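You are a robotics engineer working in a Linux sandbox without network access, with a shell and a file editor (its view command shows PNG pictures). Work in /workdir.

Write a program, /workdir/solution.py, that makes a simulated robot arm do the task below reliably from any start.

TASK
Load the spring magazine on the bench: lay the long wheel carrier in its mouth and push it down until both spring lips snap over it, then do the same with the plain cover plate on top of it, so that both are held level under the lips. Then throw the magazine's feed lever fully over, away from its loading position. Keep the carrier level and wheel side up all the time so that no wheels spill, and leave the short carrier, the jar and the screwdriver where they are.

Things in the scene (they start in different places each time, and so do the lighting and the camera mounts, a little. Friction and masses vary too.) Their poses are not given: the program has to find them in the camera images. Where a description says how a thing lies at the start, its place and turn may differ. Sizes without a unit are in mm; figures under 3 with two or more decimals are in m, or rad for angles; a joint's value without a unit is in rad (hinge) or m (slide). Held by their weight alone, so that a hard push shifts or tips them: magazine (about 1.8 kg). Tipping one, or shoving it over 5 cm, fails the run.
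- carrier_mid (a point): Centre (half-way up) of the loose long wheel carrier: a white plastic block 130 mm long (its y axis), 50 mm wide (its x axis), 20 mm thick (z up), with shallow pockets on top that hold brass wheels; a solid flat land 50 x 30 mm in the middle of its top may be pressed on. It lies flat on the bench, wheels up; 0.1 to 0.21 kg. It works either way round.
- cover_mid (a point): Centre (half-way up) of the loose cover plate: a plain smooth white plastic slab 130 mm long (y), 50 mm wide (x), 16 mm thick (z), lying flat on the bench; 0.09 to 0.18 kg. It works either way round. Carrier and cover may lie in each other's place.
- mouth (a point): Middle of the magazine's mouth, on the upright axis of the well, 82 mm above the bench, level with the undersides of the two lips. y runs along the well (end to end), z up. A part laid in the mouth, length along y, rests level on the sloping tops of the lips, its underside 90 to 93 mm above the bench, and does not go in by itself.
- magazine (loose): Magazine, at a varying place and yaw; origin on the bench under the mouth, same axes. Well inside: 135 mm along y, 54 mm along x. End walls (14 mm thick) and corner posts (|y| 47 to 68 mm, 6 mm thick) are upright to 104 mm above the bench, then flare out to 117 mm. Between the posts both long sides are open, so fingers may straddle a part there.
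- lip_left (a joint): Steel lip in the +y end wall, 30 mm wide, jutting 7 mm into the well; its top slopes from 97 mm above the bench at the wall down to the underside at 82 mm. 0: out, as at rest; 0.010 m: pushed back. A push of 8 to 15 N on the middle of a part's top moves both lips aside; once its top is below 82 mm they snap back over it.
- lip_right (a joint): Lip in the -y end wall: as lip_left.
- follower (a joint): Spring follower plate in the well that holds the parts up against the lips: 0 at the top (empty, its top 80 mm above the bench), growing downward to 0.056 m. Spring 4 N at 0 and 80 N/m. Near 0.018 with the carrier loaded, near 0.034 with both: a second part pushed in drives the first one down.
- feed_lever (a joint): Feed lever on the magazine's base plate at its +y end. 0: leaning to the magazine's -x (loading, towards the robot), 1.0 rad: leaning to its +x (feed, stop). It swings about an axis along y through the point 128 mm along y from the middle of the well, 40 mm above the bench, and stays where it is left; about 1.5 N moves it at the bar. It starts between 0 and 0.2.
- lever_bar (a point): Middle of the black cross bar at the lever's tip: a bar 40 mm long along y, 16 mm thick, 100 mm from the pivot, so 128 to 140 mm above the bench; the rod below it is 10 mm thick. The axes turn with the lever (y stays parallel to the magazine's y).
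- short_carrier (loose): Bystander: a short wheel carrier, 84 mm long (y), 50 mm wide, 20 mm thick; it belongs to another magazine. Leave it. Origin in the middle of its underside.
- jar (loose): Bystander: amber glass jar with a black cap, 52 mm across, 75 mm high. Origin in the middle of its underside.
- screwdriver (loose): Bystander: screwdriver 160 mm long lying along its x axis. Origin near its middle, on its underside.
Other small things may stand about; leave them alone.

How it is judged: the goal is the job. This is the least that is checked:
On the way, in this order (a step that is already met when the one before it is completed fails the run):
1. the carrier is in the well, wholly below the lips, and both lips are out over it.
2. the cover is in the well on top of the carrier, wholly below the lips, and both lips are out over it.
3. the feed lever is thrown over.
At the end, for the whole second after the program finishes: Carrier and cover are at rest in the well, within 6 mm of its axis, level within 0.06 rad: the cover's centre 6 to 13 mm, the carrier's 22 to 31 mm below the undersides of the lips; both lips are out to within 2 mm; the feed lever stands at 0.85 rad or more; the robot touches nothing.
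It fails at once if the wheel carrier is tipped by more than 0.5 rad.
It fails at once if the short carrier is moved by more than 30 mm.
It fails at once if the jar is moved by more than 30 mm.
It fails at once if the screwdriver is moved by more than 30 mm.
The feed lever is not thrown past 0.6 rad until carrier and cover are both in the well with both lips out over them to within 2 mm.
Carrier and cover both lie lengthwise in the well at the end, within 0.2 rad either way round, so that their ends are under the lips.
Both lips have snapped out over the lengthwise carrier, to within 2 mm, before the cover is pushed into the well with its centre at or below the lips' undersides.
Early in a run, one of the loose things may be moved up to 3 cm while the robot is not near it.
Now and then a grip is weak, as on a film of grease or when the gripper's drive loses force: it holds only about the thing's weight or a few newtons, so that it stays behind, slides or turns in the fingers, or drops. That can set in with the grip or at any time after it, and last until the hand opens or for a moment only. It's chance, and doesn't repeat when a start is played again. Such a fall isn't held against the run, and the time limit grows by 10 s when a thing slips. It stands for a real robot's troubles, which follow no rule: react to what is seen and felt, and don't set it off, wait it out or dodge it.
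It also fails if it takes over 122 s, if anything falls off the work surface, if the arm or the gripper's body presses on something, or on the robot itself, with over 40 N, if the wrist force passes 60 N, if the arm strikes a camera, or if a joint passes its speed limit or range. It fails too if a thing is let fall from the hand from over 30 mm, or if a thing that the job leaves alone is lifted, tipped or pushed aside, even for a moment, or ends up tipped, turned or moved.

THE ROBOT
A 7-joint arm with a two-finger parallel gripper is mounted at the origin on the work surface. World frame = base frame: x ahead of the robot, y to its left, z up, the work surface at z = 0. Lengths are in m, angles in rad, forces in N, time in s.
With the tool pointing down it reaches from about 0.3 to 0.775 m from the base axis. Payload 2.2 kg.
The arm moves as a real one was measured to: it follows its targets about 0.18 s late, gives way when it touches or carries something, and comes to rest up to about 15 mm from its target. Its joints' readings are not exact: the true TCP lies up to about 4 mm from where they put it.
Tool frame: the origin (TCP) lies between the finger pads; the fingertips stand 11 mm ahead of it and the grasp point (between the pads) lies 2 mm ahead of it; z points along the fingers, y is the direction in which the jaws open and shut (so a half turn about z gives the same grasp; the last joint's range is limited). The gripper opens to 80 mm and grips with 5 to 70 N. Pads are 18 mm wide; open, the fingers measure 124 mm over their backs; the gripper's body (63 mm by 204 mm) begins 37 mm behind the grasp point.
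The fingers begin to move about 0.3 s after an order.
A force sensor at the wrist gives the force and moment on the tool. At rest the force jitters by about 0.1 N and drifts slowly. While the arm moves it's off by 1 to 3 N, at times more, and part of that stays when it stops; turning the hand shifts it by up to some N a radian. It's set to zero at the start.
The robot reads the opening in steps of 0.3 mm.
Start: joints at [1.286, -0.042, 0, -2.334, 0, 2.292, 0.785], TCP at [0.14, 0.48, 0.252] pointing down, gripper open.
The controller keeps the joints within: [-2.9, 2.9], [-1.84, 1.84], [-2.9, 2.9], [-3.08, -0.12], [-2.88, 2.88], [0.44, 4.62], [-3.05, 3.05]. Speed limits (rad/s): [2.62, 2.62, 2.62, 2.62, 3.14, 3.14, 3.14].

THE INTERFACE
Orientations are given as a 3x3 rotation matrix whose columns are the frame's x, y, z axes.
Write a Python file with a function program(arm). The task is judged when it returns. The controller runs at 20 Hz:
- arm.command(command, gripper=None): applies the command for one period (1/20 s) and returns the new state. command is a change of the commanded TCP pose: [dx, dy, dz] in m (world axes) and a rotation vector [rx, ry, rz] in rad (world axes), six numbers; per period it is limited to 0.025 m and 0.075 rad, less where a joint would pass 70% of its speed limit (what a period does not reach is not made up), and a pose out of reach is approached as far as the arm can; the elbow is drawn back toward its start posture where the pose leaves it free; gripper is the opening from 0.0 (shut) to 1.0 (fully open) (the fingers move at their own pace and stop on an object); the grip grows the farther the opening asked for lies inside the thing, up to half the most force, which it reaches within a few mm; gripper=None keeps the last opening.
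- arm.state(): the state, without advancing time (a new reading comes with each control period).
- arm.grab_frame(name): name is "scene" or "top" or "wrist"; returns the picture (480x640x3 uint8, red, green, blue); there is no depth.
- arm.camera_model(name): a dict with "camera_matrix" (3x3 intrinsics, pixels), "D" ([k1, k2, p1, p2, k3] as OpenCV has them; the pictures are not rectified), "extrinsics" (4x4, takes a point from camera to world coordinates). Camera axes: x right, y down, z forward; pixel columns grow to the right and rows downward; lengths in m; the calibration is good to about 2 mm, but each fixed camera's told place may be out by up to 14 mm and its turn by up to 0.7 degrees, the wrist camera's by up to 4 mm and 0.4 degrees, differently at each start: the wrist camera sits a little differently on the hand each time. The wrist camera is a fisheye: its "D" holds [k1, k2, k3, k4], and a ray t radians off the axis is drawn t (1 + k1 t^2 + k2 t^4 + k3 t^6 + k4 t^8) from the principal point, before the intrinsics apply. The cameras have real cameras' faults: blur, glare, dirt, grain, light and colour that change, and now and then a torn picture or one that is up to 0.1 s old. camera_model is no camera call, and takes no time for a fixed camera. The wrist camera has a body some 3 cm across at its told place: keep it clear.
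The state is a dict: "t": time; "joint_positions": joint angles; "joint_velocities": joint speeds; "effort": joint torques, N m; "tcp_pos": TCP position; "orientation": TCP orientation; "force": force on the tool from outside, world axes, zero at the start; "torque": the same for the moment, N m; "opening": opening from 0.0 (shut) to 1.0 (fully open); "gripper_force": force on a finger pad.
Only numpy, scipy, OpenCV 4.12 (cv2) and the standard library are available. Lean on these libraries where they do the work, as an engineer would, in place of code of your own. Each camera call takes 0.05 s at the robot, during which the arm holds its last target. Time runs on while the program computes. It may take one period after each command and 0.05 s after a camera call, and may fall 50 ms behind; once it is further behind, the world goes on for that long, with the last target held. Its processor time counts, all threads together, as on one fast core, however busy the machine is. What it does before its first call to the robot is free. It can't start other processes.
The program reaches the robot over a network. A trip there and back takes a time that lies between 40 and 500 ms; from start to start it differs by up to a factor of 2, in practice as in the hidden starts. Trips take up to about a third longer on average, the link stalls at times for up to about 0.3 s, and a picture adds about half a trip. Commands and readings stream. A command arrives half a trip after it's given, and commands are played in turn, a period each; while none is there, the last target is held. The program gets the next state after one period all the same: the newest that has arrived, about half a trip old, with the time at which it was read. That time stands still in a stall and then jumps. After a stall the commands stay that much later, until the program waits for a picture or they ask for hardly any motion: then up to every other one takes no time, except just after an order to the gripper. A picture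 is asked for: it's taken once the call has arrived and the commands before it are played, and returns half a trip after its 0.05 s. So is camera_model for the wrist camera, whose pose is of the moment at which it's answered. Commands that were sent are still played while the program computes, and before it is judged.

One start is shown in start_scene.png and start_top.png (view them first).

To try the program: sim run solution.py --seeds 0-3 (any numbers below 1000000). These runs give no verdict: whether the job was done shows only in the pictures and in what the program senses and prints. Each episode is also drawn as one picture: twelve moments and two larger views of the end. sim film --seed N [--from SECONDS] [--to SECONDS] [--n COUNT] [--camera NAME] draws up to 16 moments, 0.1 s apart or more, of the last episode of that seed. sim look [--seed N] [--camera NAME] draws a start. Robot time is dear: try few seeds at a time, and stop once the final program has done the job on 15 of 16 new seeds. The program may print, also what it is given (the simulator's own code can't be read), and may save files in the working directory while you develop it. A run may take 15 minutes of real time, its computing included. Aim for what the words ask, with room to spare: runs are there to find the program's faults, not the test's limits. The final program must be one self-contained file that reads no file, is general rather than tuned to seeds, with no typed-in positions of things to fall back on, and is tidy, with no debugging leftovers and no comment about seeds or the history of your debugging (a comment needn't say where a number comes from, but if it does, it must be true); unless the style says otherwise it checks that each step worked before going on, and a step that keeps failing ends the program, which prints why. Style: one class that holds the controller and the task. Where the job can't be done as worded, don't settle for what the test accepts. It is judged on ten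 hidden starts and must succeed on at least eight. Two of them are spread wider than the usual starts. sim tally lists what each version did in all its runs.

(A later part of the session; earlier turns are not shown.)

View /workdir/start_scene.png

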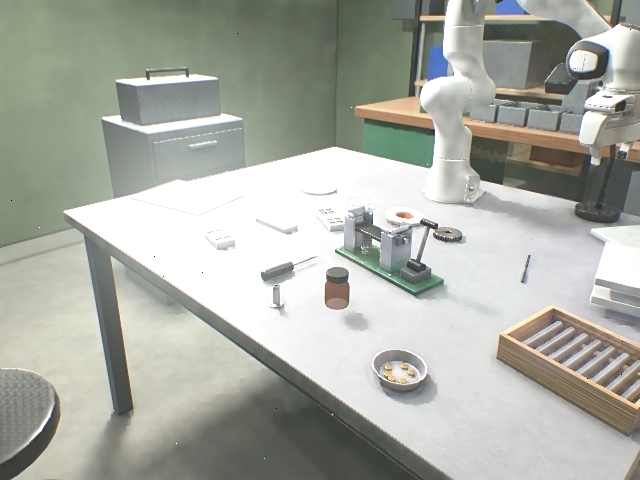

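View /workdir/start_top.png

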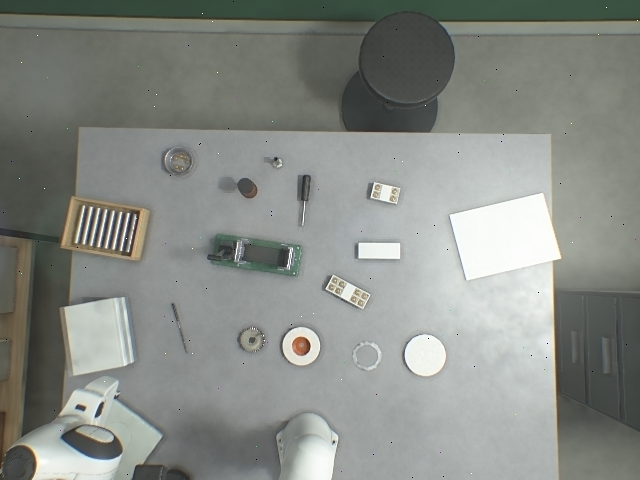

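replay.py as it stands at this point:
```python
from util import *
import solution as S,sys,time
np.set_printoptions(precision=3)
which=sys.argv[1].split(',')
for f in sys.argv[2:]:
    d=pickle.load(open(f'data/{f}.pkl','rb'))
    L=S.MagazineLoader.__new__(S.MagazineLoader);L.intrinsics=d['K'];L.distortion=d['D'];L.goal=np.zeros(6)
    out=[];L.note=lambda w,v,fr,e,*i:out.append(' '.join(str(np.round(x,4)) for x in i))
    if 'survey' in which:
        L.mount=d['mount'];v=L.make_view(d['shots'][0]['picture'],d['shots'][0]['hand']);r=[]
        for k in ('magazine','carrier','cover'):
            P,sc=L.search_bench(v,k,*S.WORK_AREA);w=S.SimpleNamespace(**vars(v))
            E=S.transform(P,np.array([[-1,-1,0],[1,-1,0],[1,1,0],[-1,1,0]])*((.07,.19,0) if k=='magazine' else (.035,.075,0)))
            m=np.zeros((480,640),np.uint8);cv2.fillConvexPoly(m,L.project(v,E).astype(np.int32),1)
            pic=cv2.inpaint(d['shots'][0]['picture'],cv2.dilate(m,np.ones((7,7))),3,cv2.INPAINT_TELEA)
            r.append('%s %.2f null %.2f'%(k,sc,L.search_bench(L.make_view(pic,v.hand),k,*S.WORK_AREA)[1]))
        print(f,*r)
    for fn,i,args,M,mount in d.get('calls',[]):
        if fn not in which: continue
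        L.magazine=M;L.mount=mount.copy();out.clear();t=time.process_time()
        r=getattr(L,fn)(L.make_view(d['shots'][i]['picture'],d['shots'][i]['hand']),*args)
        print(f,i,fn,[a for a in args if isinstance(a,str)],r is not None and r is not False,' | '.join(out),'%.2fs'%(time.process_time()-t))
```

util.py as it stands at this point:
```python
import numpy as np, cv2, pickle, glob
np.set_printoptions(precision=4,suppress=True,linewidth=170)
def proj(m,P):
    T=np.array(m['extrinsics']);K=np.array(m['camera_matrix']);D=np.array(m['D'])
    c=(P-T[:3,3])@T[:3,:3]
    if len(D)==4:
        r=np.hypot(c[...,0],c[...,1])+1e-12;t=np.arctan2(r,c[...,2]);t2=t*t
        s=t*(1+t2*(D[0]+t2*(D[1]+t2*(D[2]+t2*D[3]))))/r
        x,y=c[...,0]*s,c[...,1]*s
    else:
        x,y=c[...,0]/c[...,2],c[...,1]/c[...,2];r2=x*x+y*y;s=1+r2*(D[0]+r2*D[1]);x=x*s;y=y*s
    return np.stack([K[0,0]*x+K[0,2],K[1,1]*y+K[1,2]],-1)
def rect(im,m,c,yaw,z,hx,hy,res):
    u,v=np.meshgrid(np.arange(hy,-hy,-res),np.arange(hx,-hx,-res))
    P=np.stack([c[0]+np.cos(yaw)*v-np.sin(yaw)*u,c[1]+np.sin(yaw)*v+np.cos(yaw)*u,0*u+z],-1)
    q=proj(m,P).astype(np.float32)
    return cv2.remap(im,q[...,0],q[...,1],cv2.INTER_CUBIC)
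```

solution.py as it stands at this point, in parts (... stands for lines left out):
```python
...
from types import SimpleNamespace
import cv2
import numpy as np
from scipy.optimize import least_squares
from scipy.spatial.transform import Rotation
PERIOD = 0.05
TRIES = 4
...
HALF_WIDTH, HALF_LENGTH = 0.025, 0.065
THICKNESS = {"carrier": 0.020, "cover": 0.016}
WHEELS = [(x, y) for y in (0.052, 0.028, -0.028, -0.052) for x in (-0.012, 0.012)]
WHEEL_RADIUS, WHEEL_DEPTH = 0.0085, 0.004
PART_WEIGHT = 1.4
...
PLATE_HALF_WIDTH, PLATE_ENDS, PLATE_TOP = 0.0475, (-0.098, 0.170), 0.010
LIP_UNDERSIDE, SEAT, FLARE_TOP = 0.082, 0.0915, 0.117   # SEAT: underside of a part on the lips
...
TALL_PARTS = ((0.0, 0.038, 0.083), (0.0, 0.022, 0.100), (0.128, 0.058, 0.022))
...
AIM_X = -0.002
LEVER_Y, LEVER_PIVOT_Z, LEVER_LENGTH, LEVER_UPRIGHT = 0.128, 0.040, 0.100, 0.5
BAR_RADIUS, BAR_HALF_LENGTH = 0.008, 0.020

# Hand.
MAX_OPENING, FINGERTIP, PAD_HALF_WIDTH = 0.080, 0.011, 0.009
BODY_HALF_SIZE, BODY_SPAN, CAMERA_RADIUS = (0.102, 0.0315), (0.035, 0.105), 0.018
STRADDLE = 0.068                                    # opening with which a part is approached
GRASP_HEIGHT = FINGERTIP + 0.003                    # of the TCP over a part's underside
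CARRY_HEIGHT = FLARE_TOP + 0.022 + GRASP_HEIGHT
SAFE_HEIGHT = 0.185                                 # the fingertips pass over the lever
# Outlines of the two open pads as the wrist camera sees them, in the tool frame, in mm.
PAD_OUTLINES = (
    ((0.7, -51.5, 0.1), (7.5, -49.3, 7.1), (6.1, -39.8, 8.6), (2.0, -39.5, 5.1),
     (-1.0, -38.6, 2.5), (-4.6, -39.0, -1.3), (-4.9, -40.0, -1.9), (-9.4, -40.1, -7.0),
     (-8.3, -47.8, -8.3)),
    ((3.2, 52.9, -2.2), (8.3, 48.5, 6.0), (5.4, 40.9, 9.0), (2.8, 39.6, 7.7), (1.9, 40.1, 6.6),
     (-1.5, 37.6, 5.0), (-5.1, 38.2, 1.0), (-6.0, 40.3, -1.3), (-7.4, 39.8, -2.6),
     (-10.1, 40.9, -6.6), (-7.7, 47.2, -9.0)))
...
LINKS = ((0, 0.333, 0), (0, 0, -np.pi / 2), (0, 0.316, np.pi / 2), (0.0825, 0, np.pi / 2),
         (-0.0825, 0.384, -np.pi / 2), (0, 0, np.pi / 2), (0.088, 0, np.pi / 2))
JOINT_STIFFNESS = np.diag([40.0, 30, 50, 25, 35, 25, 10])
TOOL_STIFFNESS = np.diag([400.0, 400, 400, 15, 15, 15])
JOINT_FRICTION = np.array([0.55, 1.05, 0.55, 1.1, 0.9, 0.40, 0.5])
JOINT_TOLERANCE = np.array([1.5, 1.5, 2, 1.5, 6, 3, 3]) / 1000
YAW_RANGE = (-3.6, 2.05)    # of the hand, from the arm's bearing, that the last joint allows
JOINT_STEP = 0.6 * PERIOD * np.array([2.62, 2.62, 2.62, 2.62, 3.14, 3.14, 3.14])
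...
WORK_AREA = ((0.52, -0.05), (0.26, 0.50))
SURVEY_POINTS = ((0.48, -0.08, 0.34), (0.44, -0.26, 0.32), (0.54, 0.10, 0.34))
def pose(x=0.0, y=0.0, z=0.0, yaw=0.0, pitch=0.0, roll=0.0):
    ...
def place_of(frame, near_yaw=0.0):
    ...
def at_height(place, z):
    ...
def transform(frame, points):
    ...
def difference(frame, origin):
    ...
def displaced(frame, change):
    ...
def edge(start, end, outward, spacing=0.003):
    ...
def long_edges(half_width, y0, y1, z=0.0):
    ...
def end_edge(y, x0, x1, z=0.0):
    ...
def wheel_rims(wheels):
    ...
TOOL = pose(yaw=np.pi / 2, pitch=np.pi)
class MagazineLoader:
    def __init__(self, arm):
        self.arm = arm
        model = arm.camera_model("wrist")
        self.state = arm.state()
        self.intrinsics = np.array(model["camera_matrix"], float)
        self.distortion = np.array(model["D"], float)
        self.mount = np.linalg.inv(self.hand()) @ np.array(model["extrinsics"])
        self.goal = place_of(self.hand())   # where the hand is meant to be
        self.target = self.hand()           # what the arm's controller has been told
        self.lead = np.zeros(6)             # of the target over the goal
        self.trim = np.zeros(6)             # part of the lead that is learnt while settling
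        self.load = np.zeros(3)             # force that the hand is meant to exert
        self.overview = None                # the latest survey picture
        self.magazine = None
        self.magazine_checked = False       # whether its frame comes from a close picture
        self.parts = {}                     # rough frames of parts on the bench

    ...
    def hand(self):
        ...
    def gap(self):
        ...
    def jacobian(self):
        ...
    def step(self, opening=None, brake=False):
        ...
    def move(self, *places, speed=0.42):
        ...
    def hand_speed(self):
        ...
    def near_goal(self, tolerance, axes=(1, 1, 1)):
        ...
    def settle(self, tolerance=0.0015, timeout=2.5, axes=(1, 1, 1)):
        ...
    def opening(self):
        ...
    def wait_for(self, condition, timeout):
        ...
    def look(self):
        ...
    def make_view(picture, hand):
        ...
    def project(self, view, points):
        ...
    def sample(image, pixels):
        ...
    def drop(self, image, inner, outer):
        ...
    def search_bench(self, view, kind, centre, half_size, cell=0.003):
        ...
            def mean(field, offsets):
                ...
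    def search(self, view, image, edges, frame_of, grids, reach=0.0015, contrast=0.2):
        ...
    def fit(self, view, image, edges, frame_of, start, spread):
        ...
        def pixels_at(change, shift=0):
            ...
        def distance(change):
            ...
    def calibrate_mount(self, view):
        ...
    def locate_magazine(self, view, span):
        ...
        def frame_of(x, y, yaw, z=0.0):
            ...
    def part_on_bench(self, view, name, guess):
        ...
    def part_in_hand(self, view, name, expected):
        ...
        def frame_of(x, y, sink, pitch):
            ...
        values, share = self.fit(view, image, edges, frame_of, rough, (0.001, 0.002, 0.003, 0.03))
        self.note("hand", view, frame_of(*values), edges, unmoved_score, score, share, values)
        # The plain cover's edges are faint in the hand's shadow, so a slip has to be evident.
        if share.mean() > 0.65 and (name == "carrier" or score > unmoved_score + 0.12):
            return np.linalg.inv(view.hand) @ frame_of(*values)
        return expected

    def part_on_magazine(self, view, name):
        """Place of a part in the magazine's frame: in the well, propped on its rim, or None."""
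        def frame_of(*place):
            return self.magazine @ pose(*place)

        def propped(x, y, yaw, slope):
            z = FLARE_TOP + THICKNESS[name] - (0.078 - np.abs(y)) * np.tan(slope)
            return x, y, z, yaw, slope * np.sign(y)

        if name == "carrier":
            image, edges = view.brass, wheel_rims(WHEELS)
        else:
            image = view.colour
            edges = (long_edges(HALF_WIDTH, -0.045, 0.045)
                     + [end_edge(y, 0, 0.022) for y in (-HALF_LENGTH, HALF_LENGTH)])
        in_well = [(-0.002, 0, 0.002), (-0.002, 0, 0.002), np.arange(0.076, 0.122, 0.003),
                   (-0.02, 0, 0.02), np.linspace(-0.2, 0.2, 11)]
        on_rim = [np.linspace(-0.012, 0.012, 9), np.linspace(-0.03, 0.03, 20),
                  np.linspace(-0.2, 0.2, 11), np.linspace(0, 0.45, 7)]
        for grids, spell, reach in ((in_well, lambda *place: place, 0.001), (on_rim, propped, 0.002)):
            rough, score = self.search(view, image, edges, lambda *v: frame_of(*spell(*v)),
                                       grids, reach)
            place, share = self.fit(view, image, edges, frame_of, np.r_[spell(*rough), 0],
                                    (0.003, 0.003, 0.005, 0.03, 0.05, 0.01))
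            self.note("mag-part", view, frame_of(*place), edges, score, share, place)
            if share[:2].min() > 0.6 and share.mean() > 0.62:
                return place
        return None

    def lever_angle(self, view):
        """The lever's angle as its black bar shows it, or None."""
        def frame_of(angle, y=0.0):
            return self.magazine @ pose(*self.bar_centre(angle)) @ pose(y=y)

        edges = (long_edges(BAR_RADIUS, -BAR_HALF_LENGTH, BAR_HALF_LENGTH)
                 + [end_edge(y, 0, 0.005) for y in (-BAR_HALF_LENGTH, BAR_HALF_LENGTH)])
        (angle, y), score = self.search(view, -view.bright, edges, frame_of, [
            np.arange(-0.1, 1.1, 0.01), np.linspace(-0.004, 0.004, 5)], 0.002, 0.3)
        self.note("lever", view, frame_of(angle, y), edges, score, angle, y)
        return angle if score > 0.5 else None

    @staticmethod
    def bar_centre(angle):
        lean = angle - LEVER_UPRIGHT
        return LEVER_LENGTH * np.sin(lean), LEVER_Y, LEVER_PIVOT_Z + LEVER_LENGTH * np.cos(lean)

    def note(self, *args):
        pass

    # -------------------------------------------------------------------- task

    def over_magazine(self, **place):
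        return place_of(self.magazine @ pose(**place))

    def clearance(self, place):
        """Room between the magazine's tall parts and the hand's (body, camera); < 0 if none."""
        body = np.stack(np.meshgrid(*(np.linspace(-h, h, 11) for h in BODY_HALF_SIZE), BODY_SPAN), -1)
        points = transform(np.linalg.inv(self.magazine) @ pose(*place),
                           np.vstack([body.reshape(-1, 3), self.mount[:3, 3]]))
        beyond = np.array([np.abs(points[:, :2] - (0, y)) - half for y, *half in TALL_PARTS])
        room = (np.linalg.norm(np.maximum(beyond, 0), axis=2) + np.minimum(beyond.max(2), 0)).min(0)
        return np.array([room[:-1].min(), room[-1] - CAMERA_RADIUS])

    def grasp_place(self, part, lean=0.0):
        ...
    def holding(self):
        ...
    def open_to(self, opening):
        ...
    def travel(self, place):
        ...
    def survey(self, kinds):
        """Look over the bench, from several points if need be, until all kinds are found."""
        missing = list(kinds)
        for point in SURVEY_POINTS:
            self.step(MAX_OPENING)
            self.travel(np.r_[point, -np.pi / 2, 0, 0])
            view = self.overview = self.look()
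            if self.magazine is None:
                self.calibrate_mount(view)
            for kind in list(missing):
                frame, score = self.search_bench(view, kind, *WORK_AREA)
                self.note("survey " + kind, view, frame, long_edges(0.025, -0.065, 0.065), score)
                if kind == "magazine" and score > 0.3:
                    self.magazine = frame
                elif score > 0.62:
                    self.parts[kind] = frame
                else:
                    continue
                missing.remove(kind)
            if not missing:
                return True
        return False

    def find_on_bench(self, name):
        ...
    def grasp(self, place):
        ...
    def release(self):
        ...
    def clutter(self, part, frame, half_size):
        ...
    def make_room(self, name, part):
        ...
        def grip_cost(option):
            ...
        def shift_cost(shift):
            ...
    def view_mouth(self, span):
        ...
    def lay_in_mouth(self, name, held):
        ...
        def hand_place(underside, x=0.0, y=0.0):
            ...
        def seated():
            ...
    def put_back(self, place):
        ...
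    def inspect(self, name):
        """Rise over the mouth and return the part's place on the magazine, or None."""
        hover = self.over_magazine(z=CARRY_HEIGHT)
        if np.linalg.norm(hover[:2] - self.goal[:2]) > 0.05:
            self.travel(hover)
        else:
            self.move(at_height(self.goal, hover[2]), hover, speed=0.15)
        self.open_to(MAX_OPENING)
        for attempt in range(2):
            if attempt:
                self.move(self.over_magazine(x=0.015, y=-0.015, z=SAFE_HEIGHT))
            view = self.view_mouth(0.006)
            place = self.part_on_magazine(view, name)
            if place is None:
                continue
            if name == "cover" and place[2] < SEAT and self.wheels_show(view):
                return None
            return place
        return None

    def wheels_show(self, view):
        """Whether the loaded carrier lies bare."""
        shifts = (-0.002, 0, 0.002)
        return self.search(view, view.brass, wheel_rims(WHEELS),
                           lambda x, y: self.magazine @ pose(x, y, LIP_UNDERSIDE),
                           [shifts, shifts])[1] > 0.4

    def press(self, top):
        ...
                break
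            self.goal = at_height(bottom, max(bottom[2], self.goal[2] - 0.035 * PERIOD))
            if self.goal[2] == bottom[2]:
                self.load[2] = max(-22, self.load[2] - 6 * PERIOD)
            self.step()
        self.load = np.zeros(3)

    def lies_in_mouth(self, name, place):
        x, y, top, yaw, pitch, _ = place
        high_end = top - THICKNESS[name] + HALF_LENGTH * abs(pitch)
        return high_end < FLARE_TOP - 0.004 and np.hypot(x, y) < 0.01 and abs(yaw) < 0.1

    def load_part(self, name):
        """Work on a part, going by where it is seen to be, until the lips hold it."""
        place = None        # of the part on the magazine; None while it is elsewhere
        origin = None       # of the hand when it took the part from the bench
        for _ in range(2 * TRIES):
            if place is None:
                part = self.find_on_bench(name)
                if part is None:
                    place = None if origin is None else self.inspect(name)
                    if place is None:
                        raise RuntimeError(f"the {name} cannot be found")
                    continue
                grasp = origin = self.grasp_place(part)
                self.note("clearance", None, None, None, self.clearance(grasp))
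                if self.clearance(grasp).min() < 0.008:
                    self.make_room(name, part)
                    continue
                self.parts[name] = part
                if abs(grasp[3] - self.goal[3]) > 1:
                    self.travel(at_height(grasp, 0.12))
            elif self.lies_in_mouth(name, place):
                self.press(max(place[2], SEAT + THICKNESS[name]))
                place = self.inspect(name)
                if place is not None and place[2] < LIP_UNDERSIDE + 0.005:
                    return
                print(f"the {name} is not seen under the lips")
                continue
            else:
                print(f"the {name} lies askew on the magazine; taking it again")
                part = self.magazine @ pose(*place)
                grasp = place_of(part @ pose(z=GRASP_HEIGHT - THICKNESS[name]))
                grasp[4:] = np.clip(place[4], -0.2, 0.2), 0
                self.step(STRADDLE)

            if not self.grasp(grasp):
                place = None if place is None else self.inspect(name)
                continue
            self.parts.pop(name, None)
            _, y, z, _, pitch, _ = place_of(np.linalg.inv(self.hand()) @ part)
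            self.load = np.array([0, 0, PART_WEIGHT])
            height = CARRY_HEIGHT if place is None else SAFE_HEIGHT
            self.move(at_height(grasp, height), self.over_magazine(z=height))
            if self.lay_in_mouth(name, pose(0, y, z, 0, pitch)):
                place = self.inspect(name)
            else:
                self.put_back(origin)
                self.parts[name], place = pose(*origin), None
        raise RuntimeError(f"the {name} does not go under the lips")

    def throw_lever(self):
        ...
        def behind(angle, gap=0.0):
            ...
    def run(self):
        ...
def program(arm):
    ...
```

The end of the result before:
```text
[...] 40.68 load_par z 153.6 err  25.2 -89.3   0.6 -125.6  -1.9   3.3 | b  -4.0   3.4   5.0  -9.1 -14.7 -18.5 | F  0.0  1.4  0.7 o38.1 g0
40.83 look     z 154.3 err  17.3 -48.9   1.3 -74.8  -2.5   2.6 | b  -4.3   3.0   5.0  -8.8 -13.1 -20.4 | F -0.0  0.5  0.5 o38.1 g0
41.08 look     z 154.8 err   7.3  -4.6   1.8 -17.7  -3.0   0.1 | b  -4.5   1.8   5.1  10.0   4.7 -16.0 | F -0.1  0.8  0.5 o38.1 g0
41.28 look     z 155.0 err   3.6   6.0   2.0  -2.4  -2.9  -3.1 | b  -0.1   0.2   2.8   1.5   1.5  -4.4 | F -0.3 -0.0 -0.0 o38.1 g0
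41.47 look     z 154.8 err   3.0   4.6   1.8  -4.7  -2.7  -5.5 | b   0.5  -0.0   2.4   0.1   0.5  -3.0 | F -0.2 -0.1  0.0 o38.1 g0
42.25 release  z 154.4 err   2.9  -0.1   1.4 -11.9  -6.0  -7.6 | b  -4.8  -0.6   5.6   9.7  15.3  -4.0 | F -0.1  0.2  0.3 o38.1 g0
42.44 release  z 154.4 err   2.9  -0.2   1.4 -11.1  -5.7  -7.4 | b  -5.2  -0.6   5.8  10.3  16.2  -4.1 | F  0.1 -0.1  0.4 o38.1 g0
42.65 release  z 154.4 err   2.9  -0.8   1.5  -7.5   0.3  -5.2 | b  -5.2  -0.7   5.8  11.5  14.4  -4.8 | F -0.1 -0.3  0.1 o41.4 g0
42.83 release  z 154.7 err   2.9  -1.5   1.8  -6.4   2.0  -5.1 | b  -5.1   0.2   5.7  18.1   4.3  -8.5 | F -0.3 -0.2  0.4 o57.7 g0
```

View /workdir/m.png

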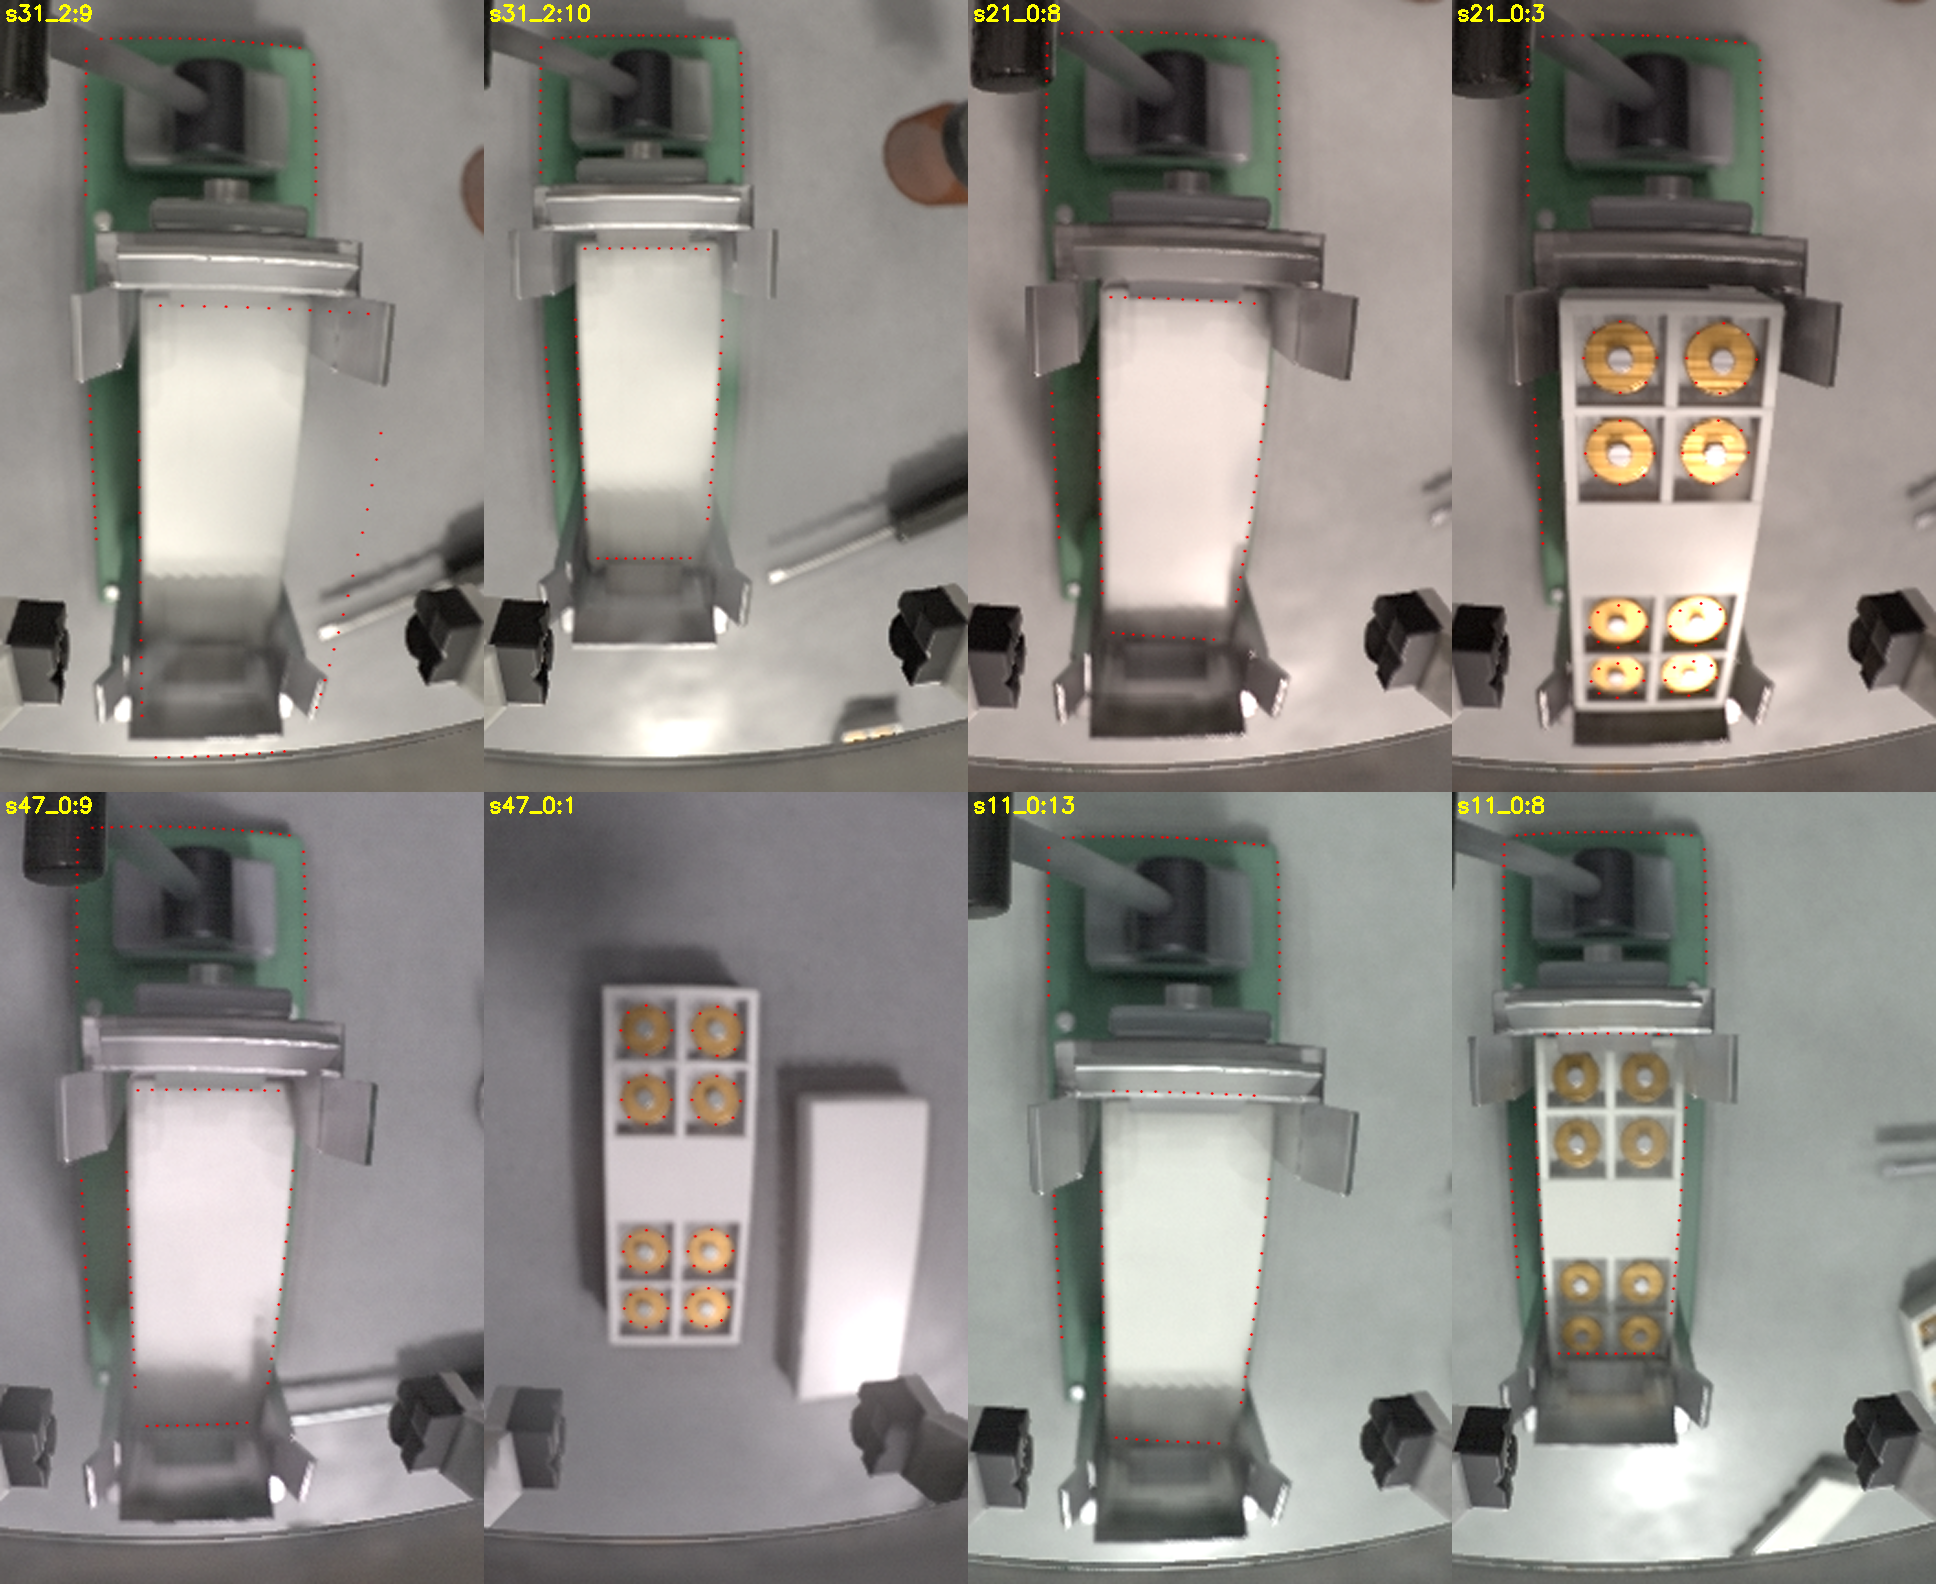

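```bash
cd /workdir; cp solution.py v3.py; python3 - <<'EOF'
s=open('solution.py').read()
def between(a,b,new):
    global s
    i=s.index(a);j=s.index(b,i);s=s[:i]+new+s[j:]
def rep(a,b):
    global s
    assert s.count(a)==1,(a,s.count(a));s=s.replace(a,b)
rep("STRADDLE = 0.068","STRADDLE = 0.065")
rep("        self.overview = None                # the latest survey picture\n","")
rep("view = self.overview = self.look()","view = self.look()")
between('    def part_on_magazine','    def lever_angle','''    def part_on_magazine(self, view, name):
        """Place of a part in the magazine's frame: in the well, propped on its rim, or None."""
        def frame_of(*place):
            return self.magazine @ pose(*place)

        def match(edges, place_from, grids, reach):
            rough, score = self.search(view, image, edges, lambda *v: frame_of(*place_from(*v)),
                                       grids, reach)
            place, share = self.fit(view, image, edges, frame_of, np.r_[place_from(*rough), 0],
                                    (0.003, 0.003, 0.005, 0.03, 0.05, 0.01))
            self.note("mag-part", view, frame_of(*place), edges, score, share, place)
            return place if score > 0.45 and min(*share[:2], share.mean()) > 0.55 else None

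        def propped(x, y, yaw, slope):
            z = FLARE_TOP + THICKNESS[name] - (0.078 - np.abs(y)) * np.tan(slope)
            return x, y, z, yaw, slope * np.sign(y)

        if name == "carrier":
            image, sides, ends = view.brass, wheel_rims(WHEELS), []
        else:
            # In the well the lips and their shadows hide the cover's ends.
            image, sides = view.colour, long_edges(HALF_WIDTH, -0.035, 0.045)
            ends = [end_edge(y, 0, 0.022) for y in (-HALF_LENGTH, HALF_LENGTH)]
        place = match(sides, lambda *v: v, [
            np.linspace(-0.003, 0.003, 5), (0,) if ends else (-0.002, 0, 0.002),
            np.arange(0.076, 0.122, 0.002), (-0.02, 0, 0.02), np.linspace(-0.2, 0.2, 11)], 0.001)
        if place is not None and self.lies_in_mouth(name, place):
            return place
        return match(sides + ends, propped, [
            np.linspace(-0.012, 0.012, 9), np.linspace(-0.03, 0.03, 20),
            np.linspace(-0.2, 0.2, 11), np.linspace(0, 0.45, 7)], 0.002)

    @staticmethod
    def lies_in_mouth(name, place):
        x, y, top, yaw, pitch, _ = place
        high_end = top - THICKNESS[name] + HALF_LENGTH * abs(pitch)
        return high_end < FLARE_TOP - 0.004 and np.hypot(x, y) < 0.01 and abs(yaw) < 0.1

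    def carrier_lies_bare(self, view):
        shifts = (-0.002, 0, 0.002)
        _, score = self.search(view, view.brass, wheel_rims(WHEELS),
                               lambda x, y: self.magazine @ pose(x, y, LIP_UNDERSIDE), [shifts] * 2)
        return score > 0.5

    def obstacles(self, view, part):
        """Points on the bench around a part where something white, black or green begins."""
        u, v = np.meshgrid(np.arange(-0.12, 0.12, 0.002), np.arange(-0.14, 0.14, 0.002))
        points = transform(part, np.stack([u, v, 0 * u], -1))
        pixels = self.project(view, points)
        bright, green = self.sample(view.bright, pixels), self.sample(view.green, pixels)
        window = np.ones((3, 3), np.uint8)
        high, low = cv2.dilate(bright, window), cv2.erode(bright, window)
        bench = np.median(bright)
        found = (high - low > 0.22) & ((high > bench + 0.2) | (low < bench - 1.0))
        found |= cv2.morphologyEx(green, cv2.MORPH_GRADIENT, window) > 0.15
        own = (np.abs(u) < HALF_WIDTH + 0.007) & (np.abs(v) < HALF_LENGTH + 0.007)
        return points[found & ~own]

''')
between('    def wheels_show','    def press','')
between('    def lies_in_mouth(self','    def load_part','')
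between('        for attempt in range(2):\n            if attempt:','    def press','''        for x, y in ((0, 0), (0.015, -0.015), (0.008, 0.012)):
            if x:
                self.move(self.over_magazine(x=x, y=y, z=SAFE_HEIGHT - 0.01))
            view = self.view_mouth(0.006)
            if name == "cover" and self.carrier_lies_bare(view):
                return None
            place = self.part_on_magazine(view, name)
            if place is not None:
                return place
        return None

''')
open('solution.py','w').write(s)
EOF
python3 replay.py part_on_magazine s31_0 s31_2 s45_0 s72_0 s39_0 s11_0 s21_0 s47_0 | cut -c1-230
cat > obs.py <<'EOF'
from util import *
import solution as S,os
o=[]
for f in sorted(glob.glob('data/s[0-9]*_*.pkl')):
    d=pickle.load(open(f,'rb'))
    L=S.MagazineLoader.__new__(S.MagazineLoader);L.intrinsics=d['K'];L.distortion=d['D'];L.mount=d['mount']
    if 's13_0' in f or 's31_0' in f or 's31_1' in f or 's18_1' in f: continue
    for n in d['notes']:
        if n[0]!='bench':continue
        sh=d['shots'][n[1]];v=L.make_view(sh['picture'],sh['hand']);P=n[2];O=L.obstacles(v,P)
        q=S.transform(np.linalg.inv(P),O);c=((np.abs(q[:,0])<.05)&(np.abs(q[:,1])<.013)).sum()
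        m=dict(extrinsics=sh['hand']@d['mount'],camera_matrix=d['K'],D=d['D'])
        r=rect(sh['picture'],m,P[:2,3],S.yaw_of(P) if 0 else S.place_of(P)[3],P[2,3],.12,.14,.001)[...,::-1];r=np.clip(r*(120/np.median(r)),0,255).astype(np.uint8).copy()
        for a in q: r[int(120-a[0]*1e3)%240,int(140-a[1]*1e3)%280]=(0,0,255)
        cv2.putText(r,'%s %d'%(f[5:-4],c),(5,20),0,.6,(0,255,255),2);o.append(r)
o=o[-42:]
while len(o)%7:o.append(o[0]*0)
cv2.imwrite('m.png',np.vstack([np.hstack(o[i:i+7]) for i in range(0,len(o),7)]))
EOF
python3 obs.py
```

View /workdir/m.png

```text
s31_0 4 part_on_magazine ['carrier'] True 0.8455 [0.875 0.812 0.812 1.    0.688 0.625 0.688 0.625] [ 0.    -0.001  0.111 -0.004 -0.014 -0.033] 0.63s
s31_0 5 part_on_magazine ['carrier'] True 0.8065 [1.    1.    0.875 1.    1.    1.    1.    0.938] [ 0.001 -0.001  0.08  -0.003 -0.018 -0.025] 0.75s
s31_0 13 part_on_magazine ['cover'] True 0.8571 [1. 1.] [-0.    -0.     0.106 -0.002  0.027  0.   ] 0.18s
s31_0 14 part_on_magazine ['cover'] True 0.8 [1. 1.] [ 0.    -0.     0.08   0.     0.042 -0.   ] 0.08s
s31_2 3 part_on_magazine ['carrier'] True 0.8277 [0.938 0.812 0.938 1.    0.562 0.562 0.688 0.5  ] [-0.001  0.001  0.111 -0.002 -0.004 -0.015] 0.61s
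s31_2 4 part_on_magazine ['carrier'] True 0.8071 [1.    0.938 0.875 1.    1.    1.    1.    0.938] [ 0.001 -0.     0.08  -0.001 -0.016 -0.026] 0.67s
s31_2 8 part_on_magazine ['cover'] True 0.8482 [1. 1.] [-0.001 -0.     0.106  0.002 -0.016  0.   ] 0.18s
s31_2 9 part_on_magazine ['cover'] True 0.7955 [1. 1.] [ 0.    -0.     0.08  -0.003  0.03   0.   ] 0.09s
s31_2 10 part_on_magazine ['cover'] True 0.8932 [1. 1.] [ 0.     0.     0.082 -0.001  0.04  -0.   ] 0.06s
s45_0 5 part_on_magazine ['carrier'] True 0.6895 [0.875 1.    0.938 1.    1.    0.625 1.    0.812] [ 0.     0.     0.111  0.003  0.011 -0.039] 0.58s
s45_0 6 part_on_magazine ['carrier'] True 0.7984 [0.875 1.    0.875 0.938 1.    1.    1.    1.   ] [ 0.002 -0.001  0.08  -0.001 -0.004 -0.003] 0.69s
s45_0 9 part_on_magazine ['cover'] True 0.7769 [0.852 1.   ] [ 0.001 -0.     0.102  0.016  0.082 -0.   ] 0.14s
s45_0 10 part_on_magazine ['cover'] True 0.9409 [1. 1.] [ 0.001  0.     0.081 -0.002 -0.004 -0.   ] 0.11s
s45_0 11 part_on_magazine ['cover'] True 0.9366 [1. 1.] [ 0.001 -0.     0.08   0.    -0.002 -0.   ] 0.06s
s45_0 12 part_on_magazine ['cover'] True 0.9201 [1. 1.] [ 0.001 -0.     0.081  0.003  0.01  -0.   ] 0.06s
s72_0 5 part_on_magazine ['carrier'] True 0.8938 [0.875 0.812 0.75  0.75  0.75  0.812 0.625 0.5  ] [ 0.    -0.001  0.112 -0.008  0.013 -0.002] 0.63s
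s72_0 6 part_on_magazine ['carrier'] True 0.9305 [0.812 0.875 0.875 0.875 1.    0.938 0.75  0.812] [ 0.002 -0.002  0.081  0.003 -0.008 -0.016] 0.75s
s72_0 10 part_on_magazine ['cover'] True 0.9495 [1. 1.] [-0.    -0.     0.105 -0.007  0.012 -0.   ] 0.20s
s72_0 11 part_on_magazine ['cover'] True 0.9872 [1. 1.] [ 0.001 -0.     0.082 -0.002  0.011 -0.   ] 0.06s
s39_0 4 part_on_magazine ['carrier'] True 0.7667 [0.812 0.938 1.    0.875 0.562 0.562 0.562 0.625] [ 0.001  0.     0.113 -0.006 -0.025 -0.004] 0.61s
s39_0 5 part_on_magazine ['carrier'] True 0.8467 [1.    0.938 0.812 0.812 0.312 0.188 0.938 0.938] [ 0.002 -0.001  0.081 -0.    -0.016 -0.007] 0.69s
s39_0 9 part_on_magazine ['cover'] True 0.9307 [1. 1.] [ 0.001  0.     0.105 -0.     0.007  0.   ] 0.19s
s39_0 10 part_on_magazine ['cover'] True 0.9314 [1.    0.963] [ 0.001 -0.     0.08   0.002  0.046 -0.   ] 0.06s
s11_0 3 part_on_magazine ['carrier'] True 0.7834 [0.875 0.938 1.    0.812 0.625 0.5   0.688 0.688] [-0.002  0.001  0.114 -0.004  0.017 -0.03 ] 0.70s
s11_0 4 part_on_magazine ['carrier'] True 0.8705 [0.938 0.938 0.875 0.938 1.    0.625 0.938 1.   ] [ 0.001 -0.001  0.082  0.    -0.023 -0.034] 0.66s
s11_0 7 part_on_magazine ['cover'] True 0.8692 [1.    0.926] [ 0.    -0.     0.086 -0.    -0.011  0.   ] 0.13s
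s11_0 8 part_on_magazine ['cover'] True 0.9754 [1. 1.] [ 0.     0.     0.088  0.    -0.001  0.   ] 0.11s
s11_0 12 part_on_magazine ['cover'] True 0.8893 [1.    0.963] [-0.002 -0.     0.107 -0.005  0.009 -0.   ] 0.07s
s11_0 13 part_on_magazine ['cover'] True 0.946 [1. 1.] [ 0.     0.     0.082 -0.001  0.03   0.   ] 0.07s
s21_0 3 part_on_magazine ['carrier'] True 0.807 [0.812 0.688 0.812 0.875 0.562 0.438 0.562 0.562] [-0.002  0.001  0.112  0.001 -0.001 -0.016] 0.67s
s21_0 4 part_on_magazine ['carrier'] True 0.8562 [0.938 0.938 0.875 0.875 0.375 0.125 0.875 0.812] [ 0.     0.     0.08  -0.005 -0.017 -0.046] 0.69s
s21_0 7 part_on_magazine ['cover'] True 0.888 [1.    0.926] [-0.002  0.     0.104 -0.012  0.015  0.   ] 0.19s
s21_0 8 part_on_magazine ['cover'] True 0.8886 [1.    0.926] [ 0.     0.     0.08  -0.003  0.035  0.   ] 0.07s
s47_0 4 part_on_magazine ['carrier'] True 0.8366 [0.938 0.938 0.938 1.    0.688 0.625 0.75  0.625] [-0.002  0.     0.111  0.002  0.008 -0.049] 0.62s
s47_0 5 part_on_magazine ['carrier'] True 0.8129 [1.    1.    0.938 0.875 0.875 1.    1.    1.   ] [ 0.001 -0.     0.08  -0.    -0.005 -0.029] 0.63s
s47_0 8 part_on_magazine ['cover'] True 0.9377 [1. 1.] [-0.001  0.     0.104  0.003 -0.009 -0.   ] 0.18s
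s47_0 9 part_on_magazine ['cover'] True 0.9248 [1. 1.] [ 0.001 -0.     0.08   0.013  0.042 -0.   ] 0.09s
```

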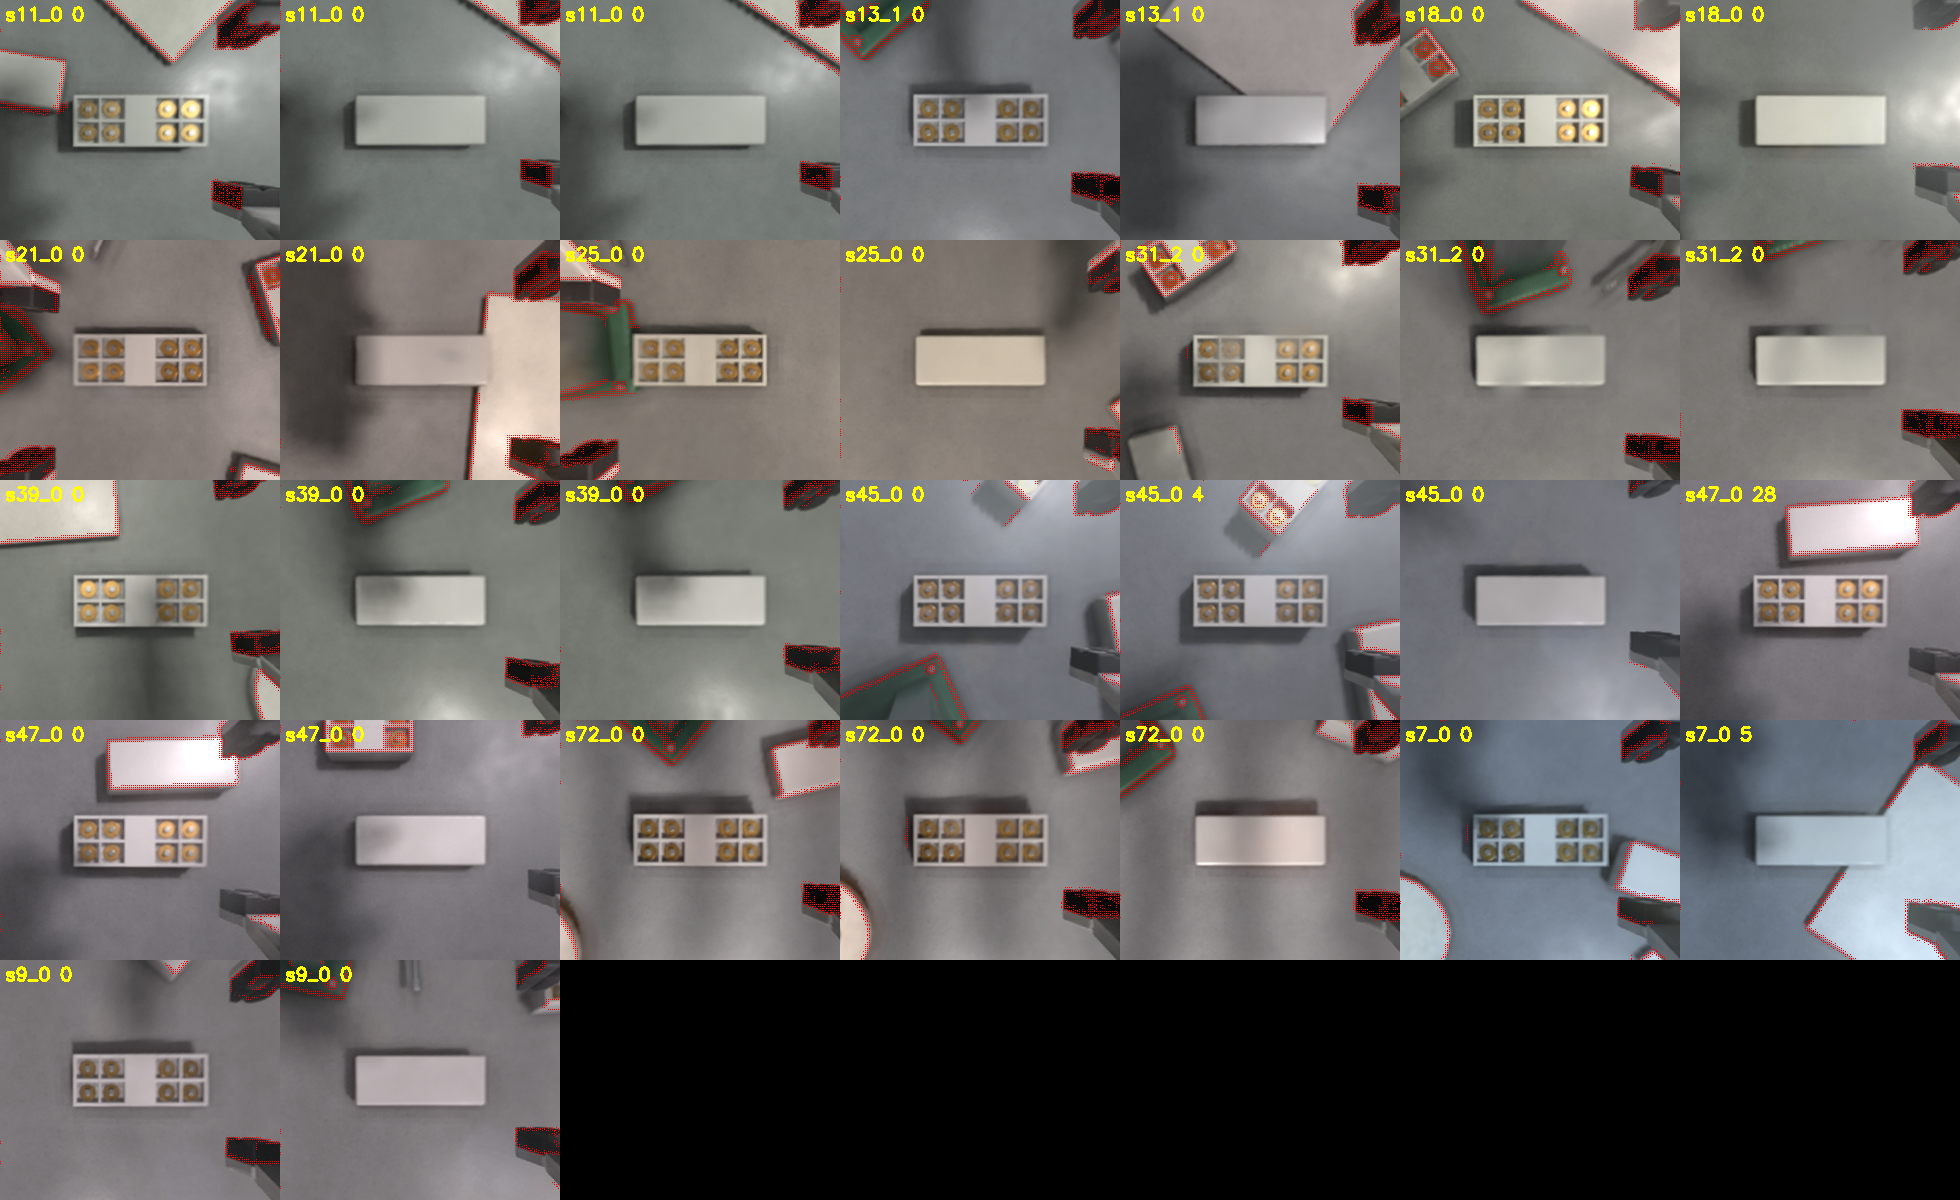

